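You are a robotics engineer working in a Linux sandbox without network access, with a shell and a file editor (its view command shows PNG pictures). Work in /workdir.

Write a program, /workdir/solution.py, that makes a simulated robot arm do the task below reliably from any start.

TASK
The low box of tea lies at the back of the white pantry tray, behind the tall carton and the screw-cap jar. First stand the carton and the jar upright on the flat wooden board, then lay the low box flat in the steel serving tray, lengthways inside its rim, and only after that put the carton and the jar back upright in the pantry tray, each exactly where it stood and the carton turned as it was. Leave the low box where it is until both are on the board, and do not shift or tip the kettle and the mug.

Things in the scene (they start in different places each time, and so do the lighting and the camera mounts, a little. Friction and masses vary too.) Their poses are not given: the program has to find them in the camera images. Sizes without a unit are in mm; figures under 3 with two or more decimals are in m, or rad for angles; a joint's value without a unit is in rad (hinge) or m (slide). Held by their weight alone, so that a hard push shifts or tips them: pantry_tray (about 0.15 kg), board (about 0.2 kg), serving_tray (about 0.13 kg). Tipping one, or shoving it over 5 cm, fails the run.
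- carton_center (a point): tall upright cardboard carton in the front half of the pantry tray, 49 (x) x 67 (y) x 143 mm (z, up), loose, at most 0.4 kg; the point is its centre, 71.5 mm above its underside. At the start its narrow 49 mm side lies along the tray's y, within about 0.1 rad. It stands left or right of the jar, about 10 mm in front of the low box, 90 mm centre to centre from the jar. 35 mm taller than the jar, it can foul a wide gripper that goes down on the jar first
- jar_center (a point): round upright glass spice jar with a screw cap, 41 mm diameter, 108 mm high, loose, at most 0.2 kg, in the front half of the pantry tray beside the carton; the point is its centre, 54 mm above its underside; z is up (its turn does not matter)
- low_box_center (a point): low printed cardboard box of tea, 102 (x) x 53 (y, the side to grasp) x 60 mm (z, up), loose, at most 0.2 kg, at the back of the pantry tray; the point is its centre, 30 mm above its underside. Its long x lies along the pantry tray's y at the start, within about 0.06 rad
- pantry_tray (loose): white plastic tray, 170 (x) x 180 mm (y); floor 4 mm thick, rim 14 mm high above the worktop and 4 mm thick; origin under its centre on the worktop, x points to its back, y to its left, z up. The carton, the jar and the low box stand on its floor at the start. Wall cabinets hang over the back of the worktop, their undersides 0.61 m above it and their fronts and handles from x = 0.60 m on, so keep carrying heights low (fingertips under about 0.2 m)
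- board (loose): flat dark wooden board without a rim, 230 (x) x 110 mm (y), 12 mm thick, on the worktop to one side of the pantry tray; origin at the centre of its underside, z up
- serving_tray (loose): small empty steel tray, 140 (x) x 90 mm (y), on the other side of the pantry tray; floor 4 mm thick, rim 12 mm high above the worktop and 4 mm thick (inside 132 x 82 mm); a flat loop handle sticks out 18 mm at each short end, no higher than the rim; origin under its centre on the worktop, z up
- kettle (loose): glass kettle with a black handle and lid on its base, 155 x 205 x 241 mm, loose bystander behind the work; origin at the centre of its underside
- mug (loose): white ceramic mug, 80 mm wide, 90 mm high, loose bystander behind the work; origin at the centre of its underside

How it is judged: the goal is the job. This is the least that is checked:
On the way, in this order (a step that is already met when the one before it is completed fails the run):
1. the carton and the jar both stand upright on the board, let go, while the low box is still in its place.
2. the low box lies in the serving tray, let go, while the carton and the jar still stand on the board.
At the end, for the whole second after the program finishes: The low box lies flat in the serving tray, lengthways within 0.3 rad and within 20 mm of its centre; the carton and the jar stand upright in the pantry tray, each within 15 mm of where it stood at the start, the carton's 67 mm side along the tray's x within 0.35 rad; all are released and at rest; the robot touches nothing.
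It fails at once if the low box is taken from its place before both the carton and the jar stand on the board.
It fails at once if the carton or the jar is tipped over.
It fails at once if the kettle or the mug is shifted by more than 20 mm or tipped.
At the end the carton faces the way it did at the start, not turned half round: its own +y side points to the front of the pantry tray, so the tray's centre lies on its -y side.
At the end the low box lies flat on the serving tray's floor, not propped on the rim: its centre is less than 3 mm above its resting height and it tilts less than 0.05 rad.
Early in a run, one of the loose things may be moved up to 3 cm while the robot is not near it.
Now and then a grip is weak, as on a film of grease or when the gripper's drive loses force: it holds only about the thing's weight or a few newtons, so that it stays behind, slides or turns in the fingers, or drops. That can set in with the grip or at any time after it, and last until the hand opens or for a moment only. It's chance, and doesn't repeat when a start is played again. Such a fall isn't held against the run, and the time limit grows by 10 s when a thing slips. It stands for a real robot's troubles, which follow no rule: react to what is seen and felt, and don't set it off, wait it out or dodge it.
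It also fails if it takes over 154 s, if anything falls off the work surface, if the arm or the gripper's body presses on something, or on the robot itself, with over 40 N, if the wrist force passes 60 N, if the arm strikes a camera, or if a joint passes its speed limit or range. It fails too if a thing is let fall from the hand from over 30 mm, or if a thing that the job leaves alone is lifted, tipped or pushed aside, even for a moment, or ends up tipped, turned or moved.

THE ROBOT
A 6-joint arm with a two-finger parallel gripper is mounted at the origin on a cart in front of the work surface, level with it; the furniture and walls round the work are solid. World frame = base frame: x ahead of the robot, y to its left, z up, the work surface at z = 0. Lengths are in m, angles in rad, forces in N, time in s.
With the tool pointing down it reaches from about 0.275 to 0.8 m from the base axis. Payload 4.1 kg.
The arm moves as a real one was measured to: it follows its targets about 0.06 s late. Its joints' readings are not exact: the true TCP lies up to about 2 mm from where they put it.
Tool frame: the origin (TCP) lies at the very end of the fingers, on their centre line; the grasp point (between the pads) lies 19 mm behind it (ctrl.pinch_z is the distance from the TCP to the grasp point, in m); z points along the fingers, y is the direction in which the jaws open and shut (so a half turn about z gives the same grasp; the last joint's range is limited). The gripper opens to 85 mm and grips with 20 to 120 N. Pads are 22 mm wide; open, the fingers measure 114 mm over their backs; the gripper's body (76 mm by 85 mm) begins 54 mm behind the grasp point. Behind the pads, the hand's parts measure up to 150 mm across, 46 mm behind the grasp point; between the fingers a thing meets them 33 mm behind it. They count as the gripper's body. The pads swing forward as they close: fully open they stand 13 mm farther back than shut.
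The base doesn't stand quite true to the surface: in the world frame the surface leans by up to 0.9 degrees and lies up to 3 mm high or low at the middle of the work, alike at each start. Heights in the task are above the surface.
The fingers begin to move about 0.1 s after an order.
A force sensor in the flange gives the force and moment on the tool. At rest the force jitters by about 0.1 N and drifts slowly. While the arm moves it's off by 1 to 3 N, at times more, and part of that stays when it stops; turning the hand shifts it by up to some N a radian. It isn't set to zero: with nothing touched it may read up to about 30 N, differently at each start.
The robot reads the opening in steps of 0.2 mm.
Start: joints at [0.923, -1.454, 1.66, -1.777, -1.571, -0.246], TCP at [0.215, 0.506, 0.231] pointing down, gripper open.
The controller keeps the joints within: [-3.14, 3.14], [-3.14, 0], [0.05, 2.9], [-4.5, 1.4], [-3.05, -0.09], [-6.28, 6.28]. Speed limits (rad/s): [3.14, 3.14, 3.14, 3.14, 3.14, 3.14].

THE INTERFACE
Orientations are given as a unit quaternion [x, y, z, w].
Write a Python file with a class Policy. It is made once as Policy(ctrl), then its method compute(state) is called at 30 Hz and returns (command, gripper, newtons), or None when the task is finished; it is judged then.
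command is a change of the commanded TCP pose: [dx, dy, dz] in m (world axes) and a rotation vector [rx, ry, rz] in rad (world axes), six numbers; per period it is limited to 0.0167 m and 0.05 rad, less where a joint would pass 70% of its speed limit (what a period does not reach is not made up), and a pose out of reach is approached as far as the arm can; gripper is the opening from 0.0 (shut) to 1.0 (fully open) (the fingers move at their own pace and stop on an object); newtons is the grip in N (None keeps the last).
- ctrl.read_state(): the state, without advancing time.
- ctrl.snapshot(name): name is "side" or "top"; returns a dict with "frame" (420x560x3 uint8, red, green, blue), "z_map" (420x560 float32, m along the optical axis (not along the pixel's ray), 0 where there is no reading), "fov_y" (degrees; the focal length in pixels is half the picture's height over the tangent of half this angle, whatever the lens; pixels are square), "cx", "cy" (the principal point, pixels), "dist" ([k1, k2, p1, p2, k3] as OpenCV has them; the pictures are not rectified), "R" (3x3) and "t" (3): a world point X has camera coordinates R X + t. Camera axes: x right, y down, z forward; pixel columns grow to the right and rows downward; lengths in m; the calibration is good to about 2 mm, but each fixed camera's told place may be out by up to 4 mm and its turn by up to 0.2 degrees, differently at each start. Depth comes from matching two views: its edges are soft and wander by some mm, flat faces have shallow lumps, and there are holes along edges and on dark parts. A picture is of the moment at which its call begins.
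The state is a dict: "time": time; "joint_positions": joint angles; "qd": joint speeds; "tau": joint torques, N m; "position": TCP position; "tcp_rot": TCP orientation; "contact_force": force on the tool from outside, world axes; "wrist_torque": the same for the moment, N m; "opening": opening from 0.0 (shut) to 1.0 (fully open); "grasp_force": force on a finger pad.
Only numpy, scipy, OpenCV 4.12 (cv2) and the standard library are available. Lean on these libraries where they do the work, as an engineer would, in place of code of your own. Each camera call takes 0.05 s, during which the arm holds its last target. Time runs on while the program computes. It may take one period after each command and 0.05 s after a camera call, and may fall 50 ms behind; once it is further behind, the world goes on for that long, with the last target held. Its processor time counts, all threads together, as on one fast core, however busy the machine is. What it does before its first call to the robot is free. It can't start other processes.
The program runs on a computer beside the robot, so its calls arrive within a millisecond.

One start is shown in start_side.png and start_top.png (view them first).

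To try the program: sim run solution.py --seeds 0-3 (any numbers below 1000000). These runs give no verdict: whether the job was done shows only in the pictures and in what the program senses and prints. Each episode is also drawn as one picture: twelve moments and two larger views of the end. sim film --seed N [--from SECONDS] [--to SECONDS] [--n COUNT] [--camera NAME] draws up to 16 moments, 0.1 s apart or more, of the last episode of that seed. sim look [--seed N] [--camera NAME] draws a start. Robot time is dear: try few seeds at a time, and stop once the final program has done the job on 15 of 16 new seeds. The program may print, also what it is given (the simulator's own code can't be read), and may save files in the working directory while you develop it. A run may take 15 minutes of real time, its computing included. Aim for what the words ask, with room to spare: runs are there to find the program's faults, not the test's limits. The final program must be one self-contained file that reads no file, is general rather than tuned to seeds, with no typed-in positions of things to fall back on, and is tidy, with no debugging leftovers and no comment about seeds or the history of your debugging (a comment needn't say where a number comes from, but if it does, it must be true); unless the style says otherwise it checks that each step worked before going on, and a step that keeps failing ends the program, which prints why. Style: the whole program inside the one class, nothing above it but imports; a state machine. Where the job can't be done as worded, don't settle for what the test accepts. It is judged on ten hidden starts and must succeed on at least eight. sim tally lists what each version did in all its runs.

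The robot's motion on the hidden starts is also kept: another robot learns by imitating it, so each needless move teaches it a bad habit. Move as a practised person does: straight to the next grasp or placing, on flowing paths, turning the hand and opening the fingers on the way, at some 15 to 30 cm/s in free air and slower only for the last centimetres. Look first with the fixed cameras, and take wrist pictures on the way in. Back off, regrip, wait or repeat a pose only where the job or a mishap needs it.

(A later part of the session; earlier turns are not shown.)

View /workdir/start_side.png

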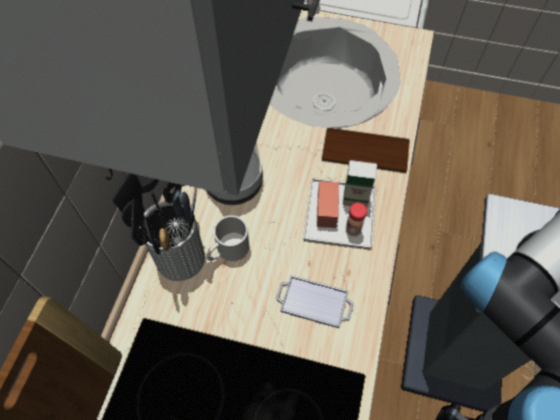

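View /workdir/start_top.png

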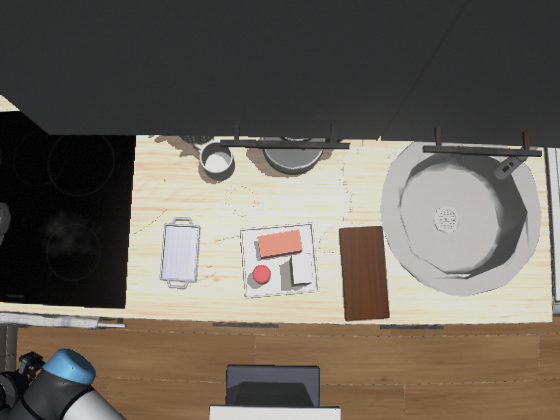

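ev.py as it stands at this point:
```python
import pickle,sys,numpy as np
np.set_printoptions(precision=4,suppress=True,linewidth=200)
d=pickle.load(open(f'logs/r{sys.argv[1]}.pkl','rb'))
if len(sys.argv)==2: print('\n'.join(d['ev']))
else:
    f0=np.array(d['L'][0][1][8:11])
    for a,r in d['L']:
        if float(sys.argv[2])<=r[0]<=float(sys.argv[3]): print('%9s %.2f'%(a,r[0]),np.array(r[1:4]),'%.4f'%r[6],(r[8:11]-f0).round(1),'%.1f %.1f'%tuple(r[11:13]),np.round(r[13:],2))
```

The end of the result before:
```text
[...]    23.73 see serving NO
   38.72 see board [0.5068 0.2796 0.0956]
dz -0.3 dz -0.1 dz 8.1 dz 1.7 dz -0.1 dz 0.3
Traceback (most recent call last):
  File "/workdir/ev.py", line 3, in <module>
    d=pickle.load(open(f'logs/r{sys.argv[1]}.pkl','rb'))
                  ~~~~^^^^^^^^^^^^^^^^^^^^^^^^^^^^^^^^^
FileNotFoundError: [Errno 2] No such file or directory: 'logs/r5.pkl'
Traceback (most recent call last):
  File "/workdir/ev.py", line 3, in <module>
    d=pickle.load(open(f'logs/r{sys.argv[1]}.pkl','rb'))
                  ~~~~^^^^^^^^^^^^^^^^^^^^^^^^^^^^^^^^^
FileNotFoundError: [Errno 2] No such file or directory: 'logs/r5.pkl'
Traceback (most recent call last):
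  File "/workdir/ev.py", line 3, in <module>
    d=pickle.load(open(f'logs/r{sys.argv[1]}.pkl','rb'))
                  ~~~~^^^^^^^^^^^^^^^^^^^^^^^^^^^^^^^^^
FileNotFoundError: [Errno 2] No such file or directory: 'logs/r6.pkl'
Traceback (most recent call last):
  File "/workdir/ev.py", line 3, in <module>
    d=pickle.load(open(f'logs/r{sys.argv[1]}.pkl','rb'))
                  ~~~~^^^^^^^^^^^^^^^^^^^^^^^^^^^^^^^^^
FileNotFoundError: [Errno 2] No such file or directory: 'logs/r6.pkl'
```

```bash
cd /workdir; ls -la logs; python3 ev.py 9 | sed -n '19,60p'; python3 ev.py 9 13.8 17 | cut -c4-; python3 ev.py 4 13.7 18 | awk 'NR%2'| cut -c4-
```

View /workdir/pics/film_26_6.png

View /workdir/pics/film_26_9.png

View /workdir/pics/film_26_5.png

```text
total 519080
drwxr-xr-x 2 agent agent     4096 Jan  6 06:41 .
drwxr-xr-x 6 agent agent     4096 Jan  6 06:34 ..
-rw-r--r-- 1 agent agent 67108864 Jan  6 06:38 31484.pkl
-rw-r--r-- 1 agent agent 67108864 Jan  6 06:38 345987.pkl
-rw-r--r-- 1 agent agent 39760428 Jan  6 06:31 r0.pkl
-rw-r--r-- 1 agent agent 39759780 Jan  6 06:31 r1.pkl
-rw-r--r-- 1 agent agent 48004374 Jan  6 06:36 r2.pkl
-rw-r--r-- 1 agent agent 61220282 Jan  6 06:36 r3.pkl
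-rw-r--r-- 1 agent agent 48007441 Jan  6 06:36 r4.pkl
-rw-r--r-- 1 agent agent 48001604 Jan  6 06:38 r7.pkl
-rw-r--r-- 1 agent agent 47996077 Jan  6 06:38 r8.pkl
-rw-r--r-- 1 agent agent 64546264 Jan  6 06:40 r9.pkl
8.90 _carry pos [ 0.4963 -0.0461  0.0751] tgt [ 0.4962 -0.0461  0.0749 -0.    ] w 40.2 gf 30.5
   10.30 see board [0.5058 0.2795 0.0956]
11.65 _release pos [0.4512 0.2756 0.0847] tgt [0.451  0.2756 0.0847 0.0813] w 40.2 gf 31.9 dz -0.1
   11.68 see box [ 0.5615  0.0131 -1.4034]
11.88 _reach pos [0.451  0.2757 0.0847] tgt [0.451  0.2756 0.0847 0.0813] w 58.0 gf 0.0
14.45 _grip pos [0.5614 0.0145 0.0257] tgt [ 0.5615  0.0145  0.0243 -1.4034] w 84.9 gf 0.0
   14.48 see serving [ 0.4632 -0.2049 -0.1194]
   14.48 see jar [0.4513 0.2764 1.1071]
14.88 _carry pos [0.5616 0.0145 0.0244] tgt [ 0.5615  0.0145  0.0243 -1.4034] w 51.1 gf 33.2
   16.02 see serving [ 0.4202 -0.2055  0.1106]
17.10 _release pos [ 0.4207 -0.205   0.0311] tgt [ 0.4208 -0.205   0.0311 -0.1194] w 51.1 gf 34.7 dz 8.1
   17.13 see jar [0.4512 0.2764 1.5708]
17.33 _reach pos [ 0.4208 -0.205   0.0311] tgt [ 0.4208 -0.205   0.0311 -0.1194] w 68.6 gf 0.0
   18.73 see jar [0.4514 0.278  1.249 ]
20.02 _grip pos [0.4516 0.2768 0.0862] tgt [0.4517 0.2768 0.0848 0.0612] w 84.9 gf 0.0
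   20.05 see pantry [0.5232 0.0039 0.0956]
   20.05 see box [ 0.4322 -0.2026 -0.065 ]
20.05 _let_go pos [0.4516 0.2768 0.0851] tgt [0.4516 0.2768 0.0851 0.0612] w 84.9 gf 0.0
20.18 _withdraw pos [0.4517 0.2768 0.0847] tgt [0.4516 0.2768 0.0851 0.0612] w 77.3 gf 0.0
21.42 _check pos [0.4381 0.149  0.1951] tgt [0.4379 0.1475 0.195  0.0612] w 84.9 gf 0.0
   21.45 see board [0.5068 0.2796 0.0956]
   21.45 see pantry [0.5241 0.004  0.0806]
   21.45 see serving [ 0.4187 -0.2111  0.2306]
   21.45 see box [ 0.4327 -0.2016 -0.0949]
   21.45 see jar [0.4511 0.277  1.5708]
   21.45 see carton [0.5571 0.283  0.    ]
21.45 _reach pos [0.438  0.1479 0.1951] tgt [0.4379 0.1475 0.195  0.0612] w 84.9 gf 0.0
   22.22 see box [ 0.4328 -0.2009 -0.1026]
23.70 _grip pos [ 0.4306 -0.2023  0.0244] tgt [ 0.4308 -0.2025  0.023  -0.0949] w 84.9 gf 0.0
   23.73 see serving NO
24.13 _carry pos [ 0.4309 -0.2026  0.0231] tgt [ 0.4308 -0.2025  0.023  -0.0949] w 51.1 gf 31.9
25.80 _release pos [ 0.4169 -0.2121  0.0246] tgt [ 0.4167 -0.212   0.0246  0.2306] w 51.1 gf 33.4 dz 1.7
   25.83 see jar [0.4516 0.276  1.5708]
26.03 _reach pos [ 0.4168 -0.212   0.0246] tgt [ 0.4167 -0.212   0.0246  0.2306] w 68.6 gf 0.0
   27.47 see jar [0.4516 0.278  1.5708]
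28.75 _grip pos [0.4495 0.275  0.0862] tgt [0.4497 0.2751 0.0848 0.0663] w 84.9 gf 0.0
   28.78 see pantry [0.5232 0.0039 0.0956]
   28.78 see box [ 0.4207 -0.2095  0.2687]
29.25 _carry pos [0.4498 0.2752 0.0849] tgt [0.4497 0.2751 0.0848 0.0663] w 40.2 gf 30.2
   30.58 see pantry [0.523  0.0059 0.0806]
32.03 _release pos [ 0.4945 -0.0469  0.0748] tgt [ 0.4943 -0.0469  0.0748  0.0663] w 40.2 gf 32.7 dz -0.1
   32.07 see carton [0.5577 0.2829 0.015 ]
_reach 13.82 [0.5562 0.0276 0.1445] 0.1202 [-5.4 -0.3  0. ] 84.9 0.0 [-0.23 -0.05  0.14]
_reach 13.85 [0.5577 0.0239 0.1354] 0.1105 [-4.3 -1.  -0.2] 84.9 0.0 [-0.22 -0.05  0.13]
_reach 13.88 [0.5589 0.021  0.126 ] 0.1008 [-4.8 -0.6  0.9] 84.9 0.0 [-0.23 -0.05  0.14]
_reach 13.92 [0.5598 0.0187 0.1164] 0.0914 [-4.8 -2.2  0.2] 84.9 0.0 [-0.19 -0.04  0.13]
_reach 13.95 [0.5605 0.017  0.1067] 0.0829 [-4.8 -0.7  1. ] 84.9 0.0 [-0.17 -0.05  0.13]
_reach 13.98 [0.561  0.0158 0.0971] 0.0752 [-4.3 -1.2 -0.1] 84.9 0.0 [-0.16 -0.06  0.13]
_reach 14.02 [0.5612 0.015  0.0881] 0.0682 [-6.  -0.7 -0.2] 84.9 0.0 [-0.15 -0.03  0.11]
_reach 14.05 [0.5613 0.0146 0.0798] 0.0619 [-4.9 -0.2 -0.8] 84.9 0.0 [-0.16 -0.01  0.14]
_reach 14.08 [0.5613 0.0144 0.0723] 0.0562 [-5.8  0.5  0.1] 84.9 0.0 [-0.13 -0.01  0.13]
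_reach 14.12 [0.5613 0.0144 0.0655] 0.0510 [-5.5  0.7 -0.6] 84.9 0.0 [-0.12 -0.02  0.14]
_reach 14.15 [0.5613 0.0144 0.0594] 0.0463 [-5.4 -0.2 -0.2] 84.9 0.0 [-0.11 -0.01  0.14]
_reach 14.18 [0.5613 0.0145 0.0539] 0.0420 [-5.2 -0.2 -1. ] 84.9 0.0 [-0.1   0.    0.13]
_reach 14.22 [0.5613 0.0145 0.0489] 0.0381 [-5.8 -0.5 -0.5] 84.9 0.0 [-0.1  -0.01  0.14]
_reach 14.25 [0.5613 0.0145 0.0444] 0.0346 [-5.9  0.  -0.4] 84.9 0.0 [-0.1  -0.01  0.14]
_reach 14.28 [0.5613 0.0145 0.0403] 0.0315 [-5.1  0.1 -1. ] 84.9 0.0 [-0.11  0.01  0.12]
_reach 14.32 [0.5614 0.0145 0.0366] 0.0286 [-5.3  0.2 -0.7] 84.9 0.0 [-0.11 -0.02  0.11]
_reach 14.35 [0.5614 0.0145 0.0332] 0.0262 [-5.3 -0.2 -0.6] 84.9 0.0 [-0.09 -0.    0.12]
_reach 14.38 [0.5614 0.0145 0.0302] 0.0247 [-5.  -0.8 -1. ] 84.9 0.0 [-0.1  -0.    0.12]
_reach 14.42 [0.5614 0.0145 0.0276] 0.0243 [-4.8 -0.  -1.4] 84.9 0.0 [-0.11 -0.01  0.14]
_reach 14.45 [0.5614 0.0145 0.0257] 0.0243 [-5.3 -0.8 -0.5] 84.9 0.0 [-0.09 -0.02  0.14]
 _grip 14.48 [0.5613 0.0145 0.0245] 0.0243 [-5.1 -0.4 -0.9] 84.9 0.0 [-0.11  0.02  0.13]
 _grip 14.62 [0.5615 0.0145 0.0242] 0.0243 [-5.2 -0.6 -0.2] 77.3 0.0 [-0.11  0.    0.14]
 _grip 14.65 [0.5615 0.0145 0.0242] 0.0243 [-5.4 -0.5 -0.1] 72.8 0.0 [-0.11 -0.    0.14]
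 _grip 14.68 [0.5615 0.0145 0.0242] 0.0243 [-5.7 -0.3  0. ] 68.2 0.0 [-0.1  -0.01  0.14]
 _grip 14.72 [0.5615 0.0145 0.0242] 0.0243 [-5.4 -0.7  0.1] 63.7 0.0 [-0.08 -0.01  0.15]
 _grip 14.75 [0.5615 0.0145 0.0242] 0.0243 [-5.4 -0.6  0.3] 58.7 0.0 [-0.09 -0.01  0.14]
 _grip 14.78 [0.5615 0.0145 0.0243] 0.0243 [-5.1 -0.6  0.2] 53.8 0.0 [-0.13 -0.02  0.13]
 _grip 14.82 [0.5616 0.0144 0.0244] 0.0243 [-4.4 -1.   2.2] 51.1 32.7 [-0.23 -0.21  0.15]
 _grip 14.85 [0.5616 0.0145 0.0244] 0.0243 [-4.8 -0.5  0.9] 51.1 33.0 [-0.12 -0.14  0.14]
 _grip 14.88 [0.5616 0.0145 0.0244] 0.0243 [-5.2 -0.5  1.8] 51.1 33.2 [-0.09 -0.02  0.13]
_carry 14.92 [0.5616 0.0145 0.0244] 0.0248 [-5.6 -0.2  1.8] 51.1 33.2 [-0.09 -0.02  0.12]
_carry 14.95 [0.5616 0.0145 0.0244] 0.0263 [-4.6 -0.5  0.3] 51.1 33.1 [-0.07 -0.17  0.13]
_carry 14.98 [0.5615 0.0145 0.0246] 0.0287 [-5.5 -0.1 -2.2] 51.1 32.9 [-0.07 -0.01  0.16]
_carry 15.02 [0.5613 0.0145 0.0254] 0.0322 [-5.1  0.3 -2.5] 51.1 32.9 [-0.08 -0.01  0.13]
_carry 15.05 [0.5612 0.0145 0.0271] 0.0367 [-5.3  0.5 -2.9] 51.1 32.9 [-0.1   0.    0.13]
_carry 15.08 [0.5611 0.0145 0.0299] 0.0422 [-5.4  1.  -4.4] 51.1 32.9 [-0.11  0.02  0.13]
_carry 15.12 [0.5611 0.0145 0.0337] 0.0487 [-5.6  0.  -3.3] 51.1 32.9 [-0.08  0.01  0.12]
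_carry 15.15 [0.5611 0.0145 0.0386] 0.0551 [-4.2 -0.6 -2.8] 51.1 32.9 [-0.07  0.01  0.11]
_carry 15.18 [0.5611 0.0145 0.0444] 0.0604 [-5.6 -0.1 -2.1] 51.1 32.9 [-0.1   0.02  0.14]
_carry 15.22 [0.5612 0.0145 0.0507] 0.0647 [-5.4 -0.7 -1.4] 51.1 32.9 [-0.1   0.01  0.13]
_carry 15.25 [0.5614 0.0145 0.0567] 0.0681 [-4.8 -0.1 -1.4] 51.1 32.9 [-0.06 -0.01  0.14]
_carry 15.28 [0.5615 0.0142 0.0619] 0.0710 [-4.2  1.3 -1.5] 51.1 32.9 [ 0.08 -0.07  0.15]
_carry 15.32 [0.561 0.013 0.066] 0.0735 [-4.3  1.4 -1.3] 51.1 32.9 [ 0.16 -0.12  0.15]
_carry 15.35 [0.5599 0.0106 0.0693] 0.0756 [-4.5  2.  -1.7] 51.1 32.9 [ 0.19 -0.09  0.13]
_carry 15.38 [0.5581 0.0069 0.072 ] 0.0773 [-4.9  1.4 -2.6] 51.1 32.9 [ 0.16 -0.07  0.13]
_carry 15.42 [0.5559 0.0018 0.0744] 0.0786 [-4.9  1.8 -1.9] 51.1 32.9 [ 0.11 -0.1   0.14]
_carry 15.45 [ 0.5531 -0.0043  0.0763] 0.0796 [-4.7  0.7 -2.7] 51.1 32.9 [ 0.03 -0.05  0.12]
_carry 15.48 [ 0.5501 -0.0112  0.0778] 0.0804 [-5.5  0.2 -1. ] 51.1 32.9 [-0.05 -0.02  0.15]
_carry 15.52 [ 0.5469 -0.0183  0.079 ] 0.0810 [-5.9  0.5 -2.1] 51.1 32.9 [-0.11  0.    0.13]
_carry 15.55 [ 0.5437 -0.0254  0.0799] 0.0814 [-5.1 -0.  -2. ] 51.1 32.9 [-0.11 -0.01  0.13]
_carry 15.58 [ 0.5406 -0.0325  0.0807] 0.0817 [-5.8 -0.1 -1. ] 51.1 32.9 [-0.15 -0.01  0.15]
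_carry 15.62 [ 0.5375 -0.0394  0.0812] 0.0820 [-5.7 -0.7 -0.9] 51.1 32.9 [-0.19  0.02  0.15]
_carry 15.65 [ 0.5345 -0.0461  0.0815] 0.0821 [-5.4 -0.7 -1. ] 51.1 32.9 [-0.2   0.02  0.16]
_carry 15.68 [ 0.5317 -0.0523  0.0818] 0.0822 [-5.1 -0.6 -1.6] 51.1 32.9 [-0.18 -0.01  0.15]
_carry 15.72 [ 0.529  -0.0582  0.082 ] 0.0823 [-5.6 -1.1 -1.7] 51.1 32.9 [-0.17 -0.02  0.18]
_carry 15.75 [ 0.5265 -0.0639  0.0821] 0.0823 [-5.6 -1.  -0.6] 51.1 32.9 [-0.15 -0.04  0.18]
_carry 15.78 [ 0.524  -0.0694  0.0822] 0.0823 [-5.8 -1.2 -1.5] 51.1 32.9 [-0.15 -0.03  0.17]
_carry 15.82 [ 0.5217 -0.0748  0.0822] 0.0823 [-4.8 -1.8 -0.5] 51.1 32.9 [-0.15 -0.05  0.18]
_carry 15.85 [ 0.5193 -0.08    0.0822] 0.0823 [-4.9 -1.  -0.9] 51.1 32.9 [-0.13 -0.05  0.18]
_carry 15.88 [ 0.517  -0.0852  0.0822] 0.0823 [-4.7 -2.2 -2.1] 51.1 32.9 [-0.13 -0.07  0.2 ]
_carry 15.92 [ 0.5147 -0.0903  0.0822] 0.0823 [-3.8 -1.8 -2.1] 51.1 32.9 [-0.12 -0.08  0.19]
_carry 15.95 [ 0.5124 -0.0954  0.0822] 0.0823 [-4.2 -1.1 -1.5] 51.1 32.9 [-0.11 -0.07  0.19]
_carry 15.98 [ 0.5101 -0.1006  0.0822] 0.0823 [-3.8 -0.8 -2.2] 51.1 32.9 [-0.09 -0.1   0.18]
_carry 16.02 [ 0.5078 -0.1057  0.0822] 0.0822 [-4.3 -1.3 -1.6] 51.1 32.9 [-0.1  -0.1   0.19]
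_carry 16.10 [ 0.5041 -0.1143  0.0822] 0.0822 [-2.6  2.3 -2.4] 51.1 32.9 [ 0.24 -0.25  0.18]
_carry 16.13 [ 0.5027 -0.1171  0.0821] 0.0821 [-2.6  1.4 -2.4] 51.1 32.9 [ 0.22 -0.29  0.19]
_carry 16.17 [ 0.5004 -0.1216  0.0821] 0.0819 [-1.9  0.7 -1.8] 51.1 32.9 [ 0.04 -0.3   0.18]
_carry 16.20 [ 0.4971 -0.127   0.0821] 0.0816 [-2.7 -1.4 -1.7] 51.1 32.9 [-0.02 -0.3   0.19]
_carry 16.23 [ 0.4927 -0.1327  0.0819] 0.0812 [-1.3 -1.6 -3. ] 51.1 32.9 [-0.06 -0.33  0.21]
_carry 16.27 [ 0.4873 -0.1388  0.0817] 0.0807 [-0.8 -1.  -1.1] 51.1 32.9 [-0.01 -0.35  0.18]
_carry 16.30 [ 0.4809 -0.1451  0.0813] 0.0800 [-1.9 -0.7 -2.2] 51.1 32.9 [-0.02 -0.33  0.18]
_carry 16.33 [ 0.4734 -0.1519  0.0809] 0.0791 [-1.5 -1.6 -1.4] 51.1 32.9 [-0.05 -0.27  0.18]
_carry 16.37 [ 0.4653 -0.1589  0.0803] 0.0779 [-1.8 -1.1 -1.2] 51.1 32.9 [-0.05 -0.19  0.2 ]
_carry 16.40 [ 0.4569 -0.166   0.0795] 0.0763 [-2.2 -0.2 -0.9] 51.1 32.9 [-0.06 -0.12  0.19]
_carry 16.43 [ 0.4487 -0.1731  0.0785] 0.0743 [-4.  -0.5 -2.2] 51.1 32.9 [-0.1  -0.04  0.17]
_carry 16.47 [ 0.4409 -0.1802  0.0772] 0.0719 [-3.  -1.4 -1.2] 51.1 32.9 [-0.15  0.04  0.18]
_carry 16.50 [ 0.4341 -0.187   0.0754] 0.0691 [-4.5 -3.3 -1.3] 51.1 32.9 [-0.25  0.15  0.2 ]
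_carry 16.53 [ 0.4287 -0.1931  0.0733] 0.0658 [-4.7 -3.3 -1.4] 51.1 32.9 [-0.31  0.16  0.19]
_carry 16.57 [ 0.4249 -0.1981  0.0708] 0.0620 [-3.5 -4.8 -1.1] 51.1 32.9 [-0.36  0.12  0.2 ]
_carry 16.60 [ 0.4225 -0.2019  0.0678] 0.0578 [-3.7 -3.8 -1.3] 51.1 32.9 [-0.37  0.07  0.18]
_carry 16.63 [ 0.4213 -0.2042  0.0643] 0.0539 [-3.9 -3.8 -1. ] 51.1 32.9 [-0.36 -0.01  0.19]
_carry 16.67 [ 0.4208 -0.2051  0.0604] 0.0505 [-2.9 -3.1 -1.3] 51.1 32.9 [-0.23 -0.1   0.18]
_carry 16.70 [ 0.4206 -0.2053  0.0564] 0.0475 [-2.4 -2.4 -2.6] 51.1 32.9 [-0.13 -0.13  0.19]
_carry 16.73 [ 0.4206 -0.2052  0.0526] 0.0448 [-3.5 -2.2 -2. ] 51.1 32.9 [-0.07 -0.15  0.19]
_carry 16.77 [ 0.4206 -0.2051  0.0493] 0.0424 [-3.1 -2.7 -2.3] 51.1 32.9 [-0.08 -0.15  0.18]
_carry 16.80 [ 0.4206 -0.205   0.0463] 0.0403 [-2.9 -2.3 -1.4] 51.1 32.9 [-0.06 -0.15  0.2 ]
_carry 16.83 [ 0.4206 -0.205   0.0437] 0.0383 [-2.6 -2.2 -1.8] 51.1 32.9 [-0.07 -0.15  0.2 ]
_carry 16.87 [ 0.4206 -0.205   0.0414] 0.0367 [-2.2 -2.3 -2. ] 51.1 32.9 [-0.08 -0.17  0.22]
_carry 16.90 [ 0.4206 -0.2049  0.0393] 0.0351 [-2.7 -2.5 -1.8] 51.1 32.9 [-0.06 -0.15  0.19]
_carry 16.93 [ 0.4206 -0.2049  0.0375] 0.0338 [-2.2 -2.6 -2. ] 51.1 32.9 [-0.07 -0.14  0.19]
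_carry 16.97 [ 0.4207 -0.2049  0.0359] 0.0326 [-3.1 -2.3 -2.1] 51.1 32.9 [-0.08 -0.16  0.19]
_carry 17.00 [ 0.4207 -0.205   0.0345] 0.0315 [-3.4 -2.8 -2.1] 51.1 32.9 [-0.09 -0.17  0.2 ]
_reach 13.71 [0.5102 0.0114 0.0812] 0.0628 [ 4.3  5.1 -0.7] 84.9 0.0 [0.03 0.18 0.05]
_reach 13.78 [0.5102 0.0112 0.0666] 0.0516 [ 3.9  4.9 -0.8] 84.9 0.0 [0.07 0.19 0.03]
_reach 13.84 [0.5102 0.0112 0.0547] 0.0425 [ 5.2  4.9 -0. ] 84.9 0.0 [0.11 0.21 0.03]
_reach 13.91 [0.5103 0.0113 0.045 ] 0.0350 [ 5.   5.1 -0.5] 84.9 0.0 [0.1  0.19 0.02]
_reach 13.97 [0.5103 0.0113 0.0371] 0.0289 [4.3 5.6 0.5] 84.9 0.0 [0.08 0.2  0.03]
_reach 14.04 [0.5103 0.0113 0.0306] 0.0250 [4.8 6.2 0.3] 84.9 0.0 [0.12 0.19 0.02]
_reach 14.11 [0.5102 0.0113 0.0259] 0.0245 [ 5.   5.5 -1.4] 84.9 0.0 [0.08 0.19 0.03]
 _grip 14.28 [0.5104 0.0112 0.0244] 0.0245 [4.5 5.7 0.2] 77.3 0.0 [0.1  0.19 0.02]
 _grip 14.34 [0.5104 0.0113 0.0244] 0.0245 [ 4.6  5.2 -0.1] 68.2 0.0 [0.09 0.21 0.05]
 _grip 14.41 [0.5104 0.0112 0.0245] 0.0245 [8.6 7.  2.2] 58.7 1.3 [ 0.42 -0.7   0.02]
 _grip 14.47 [0.5106 0.0112 0.0247] 0.0245 [6.2 4.4 2.4] 50.9 33.1 [-0.05 -0.07  0.03]
 _grip 14.54 [0.5106 0.0112 0.0247] 0.0245 [4.2 5.7 2.5] 50.9 33.7 [0.14 0.17 0.02]
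_carry 14.61 [0.5106 0.0112 0.0247] 0.0264 [5.6 5.5 0.7] 50.9 33.5 [ 0.1  -0.03  0.01]
_carry 14.68 [0.5102 0.0113 0.0256] 0.0324 [ 4.2  5.8 -2.7] 50.9 33.1 [0.09 0.21 0.03]
_carry 14.74 [0.51   0.0113 0.0301] 0.0422 [ 3.9  4.3 -3.4] 50.9 33.1 [0.07 0.21 0.04]
_carry 14.81 [0.51   0.0113 0.0387] 0.0549 [ 4.2  4.2 -2.5] 50.9 33.1 [0.08 0.2  0.03]
_carry 14.88 [0.5102 0.0113 0.0506] 0.0647 [ 5.   5.  -2.1] 50.9 33.1 [0.09 0.2  0.03]
_carry 14.94 [0.5105 0.0109 0.0618] 0.0710 [ 4.4  6.1 -1.3] 50.9 33.1 [0.27 0.16 0.03]
_carry 15.01 [0.51   0.0073 0.0693] 0.0756 [ 4.7  6.8 -0.9] 50.9 33.1 [0.4  0.17 0.04]
_carry 15.07 [ 0.5084 -0.0019  0.0744] 0.0787 [ 4.   7.  -1.6] 50.9 33.1 [0.34 0.19 0.03]
_carry 15.14 [ 0.5063 -0.0156  0.0779] 0.0805 [ 4.6  6.6 -2.6] 50.9 33.1 [0.16 0.2  0.02]
_carry 15.21 [ 0.5039 -0.0302  0.08  ] 0.0814 [ 5.   4.8 -1.4] 50.9 33.1 [-0.    0.23  0.01]
_carry 15.28 [ 0.5019 -0.043   0.0811] 0.0819 [ 4.   3.4 -0.4] 50.9 33.1 [0.   0.23 0.01]
_carry 15.34 [ 0.5001 -0.0539  0.0817] 0.0822 [ 4.6  4.9 -1. ] 50.9 33.1 [ 0.07  0.24 -0.02]
_carry 15.41 [ 0.4986 -0.0638  0.0821] 0.0824 [ 3.6  5.  -1. ] 50.9 33.1 [ 0.11  0.25 -0.01]
_carry 15.47 [ 0.4971 -0.0731  0.0823] 0.0825 [ 2.9  5.8 -1.7] 50.9 33.1 [ 0.1   0.23 -0.02]
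_carry 15.54 [ 0.4957 -0.0821  0.0824] 0.0825 [ 2.4  4.5 -1.3] 50.9 33.1 [ 0.1   0.26 -0.03]
_carry 15.61 [ 0.4943 -0.0908  0.0824] 0.0825 [ 2.5  6.  -1.4] 50.9 33.1 [ 0.13  0.25 -0.03]
_carry 15.68 [ 0.4929 -0.0995  0.0824] 0.0825 [ 1.7  5.1 -0.8] 50.9 33.1 [ 0.14  0.27 -0.06]
_carry 15.79 [ 0.4914 -0.109   0.0824] 0.0824 [ 1.6  7.2 -0.9] 50.9 33.1 [ 0.39  0.25 -0.09]
_carry 15.86 [ 0.4902 -0.117   0.0823] 0.0821 [ 2.   4.6 -1.3] 50.9 33.1 [ 0.16  0.26 -0.07]
_carry 15.93 [ 0.4887 -0.1262  0.0821] 0.0817 [ 1.8  4.2 -1.3] 50.9 33.1 [ 0.14  0.29 -0.07]
_carry 15.99 [ 0.4872 -0.1359  0.0818] 0.0811 [ 1.   4.7 -1.4] 50.9 33.1 [ 0.17  0.29 -0.09]
_carry 16.06 [ 0.4856 -0.1464  0.0812] 0.0799 [-0.3  4.3 -1.2] 50.9 33.1 [ 0.18  0.3  -0.09]
_carry 16.12 [ 0.4837 -0.1584  0.0802] 0.0777 [ 0.9  5.4 -2. ] 50.9 33.1 [ 0.23  0.32 -0.1 ]
_carry 16.19 [ 0.4815 -0.1726  0.0784] 0.0739 [-0.5  4.4 -1.1] 50.9 33.1 [ 0.14  0.3  -0.1 ]
_carry 16.26 [ 0.4793 -0.187   0.0751] 0.0684 [ 0.9  2.4 -1.1] 50.9 33.1 [-0.09  0.34 -0.1 ]
_carry 16.32 [ 0.4776 -0.1981  0.0702] 0.0611 [-0.2  1.8 -0.6] 50.9 33.1 [-0.21  0.37 -0.09]
_carry 16.39 [ 0.4767 -0.2036  0.0634] 0.0533 [ 0.3  2.4 -0.2] 50.9 33.1 [-0.16  0.33 -0.12]
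_carry 16.46 [ 0.4764 -0.2043  0.0555] 0.0471 [ 0.3  3.2 -1.5] 50.9 33.1 [ 0.06  0.34 -0.11]
_carry 16.52 [ 0.4763 -0.2041  0.0487] 0.0422 [ 0.6  3.5 -1.6] 50.9 33.1 [ 0.12  0.31 -0.13]
_carry 16.59 [ 0.4764 -0.204   0.0434] 0.0383 [ 0.9  2.5 -1.6] 50.9 33.1 [ 0.07  0.31 -0.1 ]
_carry 16.66 [ 0.4764 -0.204   0.0392] 0.0352 [ 0.6  3.4 -1.2] 50.9 33.1 [ 0.08  0.33 -0.12]
_carry 16.73 [ 0.4765 -0.204   0.036 ] 0.0328 [ 0.5  3.4 -1.6] 50.9 33.1 [ 0.09  0.32 -0.12]
_carry 16.79 [ 0.4764 -0.204   0.0333] 0.0308 [ 0.1  3.5 -1.2] 50.9 33.1 [ 0.08  0.31 -0.12]
_carry 16.86 [ 0.4764 -0.204   0.0313] 0.0293 [ 0.4  3.7 -1. ] 50.9 33.1 [ 0.09  0.32 -0.11]
_carry 16.93 [ 0.4764 -0.204   0.0296] 0.0279 [ 0.2  3.7 -0.8] 50.9 33.1 [ 0.07  0.34 -0.12]
_carry 16.99 [ 0.4765 -0.204   0.0282] 0.0266 [-0.2  3.8 -0.8] 50.9 33.1 [ 0.09  0.35 -0.1 ]
_carry 17.06 [ 0.4765 -0.204   0.0269] 0.0253 [ 0.   3.9 -1. ] 50.9 33.1 [ 0.09  0.33 -0.11]
_carry 17.12 [ 0.4765 -0.204   0.0256] 0.0240 [-0.1  3.9 -0.9] 50.9 33.1 [ 0.09  0.36 -0.09]
_carry 17.19 [ 0.4765 -0.204   0.0243] 0.0226 [-0.   3.4 -0.1] 50.9 33.1 [ 0.09  0.39 -0.12]
_carry 17.26 [ 0.4766 -0.2041  0.0231] 0.0213 [0.3 4.1 3.5] 50.9 34.3 [ 0.43  0.39 -0.12]
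_carry 17.32 [ 0.4767 -0.2041  0.0219] 0.0200 [0.7 4.9 4.3] 50.9 35.8 [ 0.48  0.39 -0.12]
_carry 17.39 [ 0.4767 -0.204   0.0206] 0.0187 [0.7 4.8 3.9] 50.9 36.1 [ 0.48  0.35 -0.1 ]
_carry 17.46 [ 0.4767 -0.2041  0.0192] 0.0173 [0.5 4.1 3.7] 50.9 36.1 [ 0.46  0.34 -0.11]
_carry 17.52 [ 0.4767 -0.204   0.0179] 0.0160 [0.3 5.4 3.3] 50.9 36.1 [ 0.48  0.34 -0.11]
elease 17.59 [ 0.4772 -0.2044  0.0175] 0.0175 [-4.4  7.7 28.3] 50.9 39.0 [ 1.81  1.83 -0.05]
elease 17.76 [ 0.4766 -0.2041  0.0176] 0.0175 [1.  3.9 0.3] 64.0 0.0 [ 0.1   0.32 -0.12]
_reach 17.82 [ 0.4765 -0.2041  0.0175] 0.0180 [0.8 4.1 0.6] 73.2 0.0 [ 0.11  0.32 -0.11]
_reach 17.89 [ 0.4765 -0.204   0.0178] 0.0220 [ 0.8  4.2 -0.7] 81.9 0.0 [ 0.1   0.31 -0.1 ]
_reach 17.96 [ 0.4763 -0.2039  0.0205] 0.0299 [ 0.7  4.  -1.5] 84.9 0.0 [ 0.1   0.32 -0.12]
```

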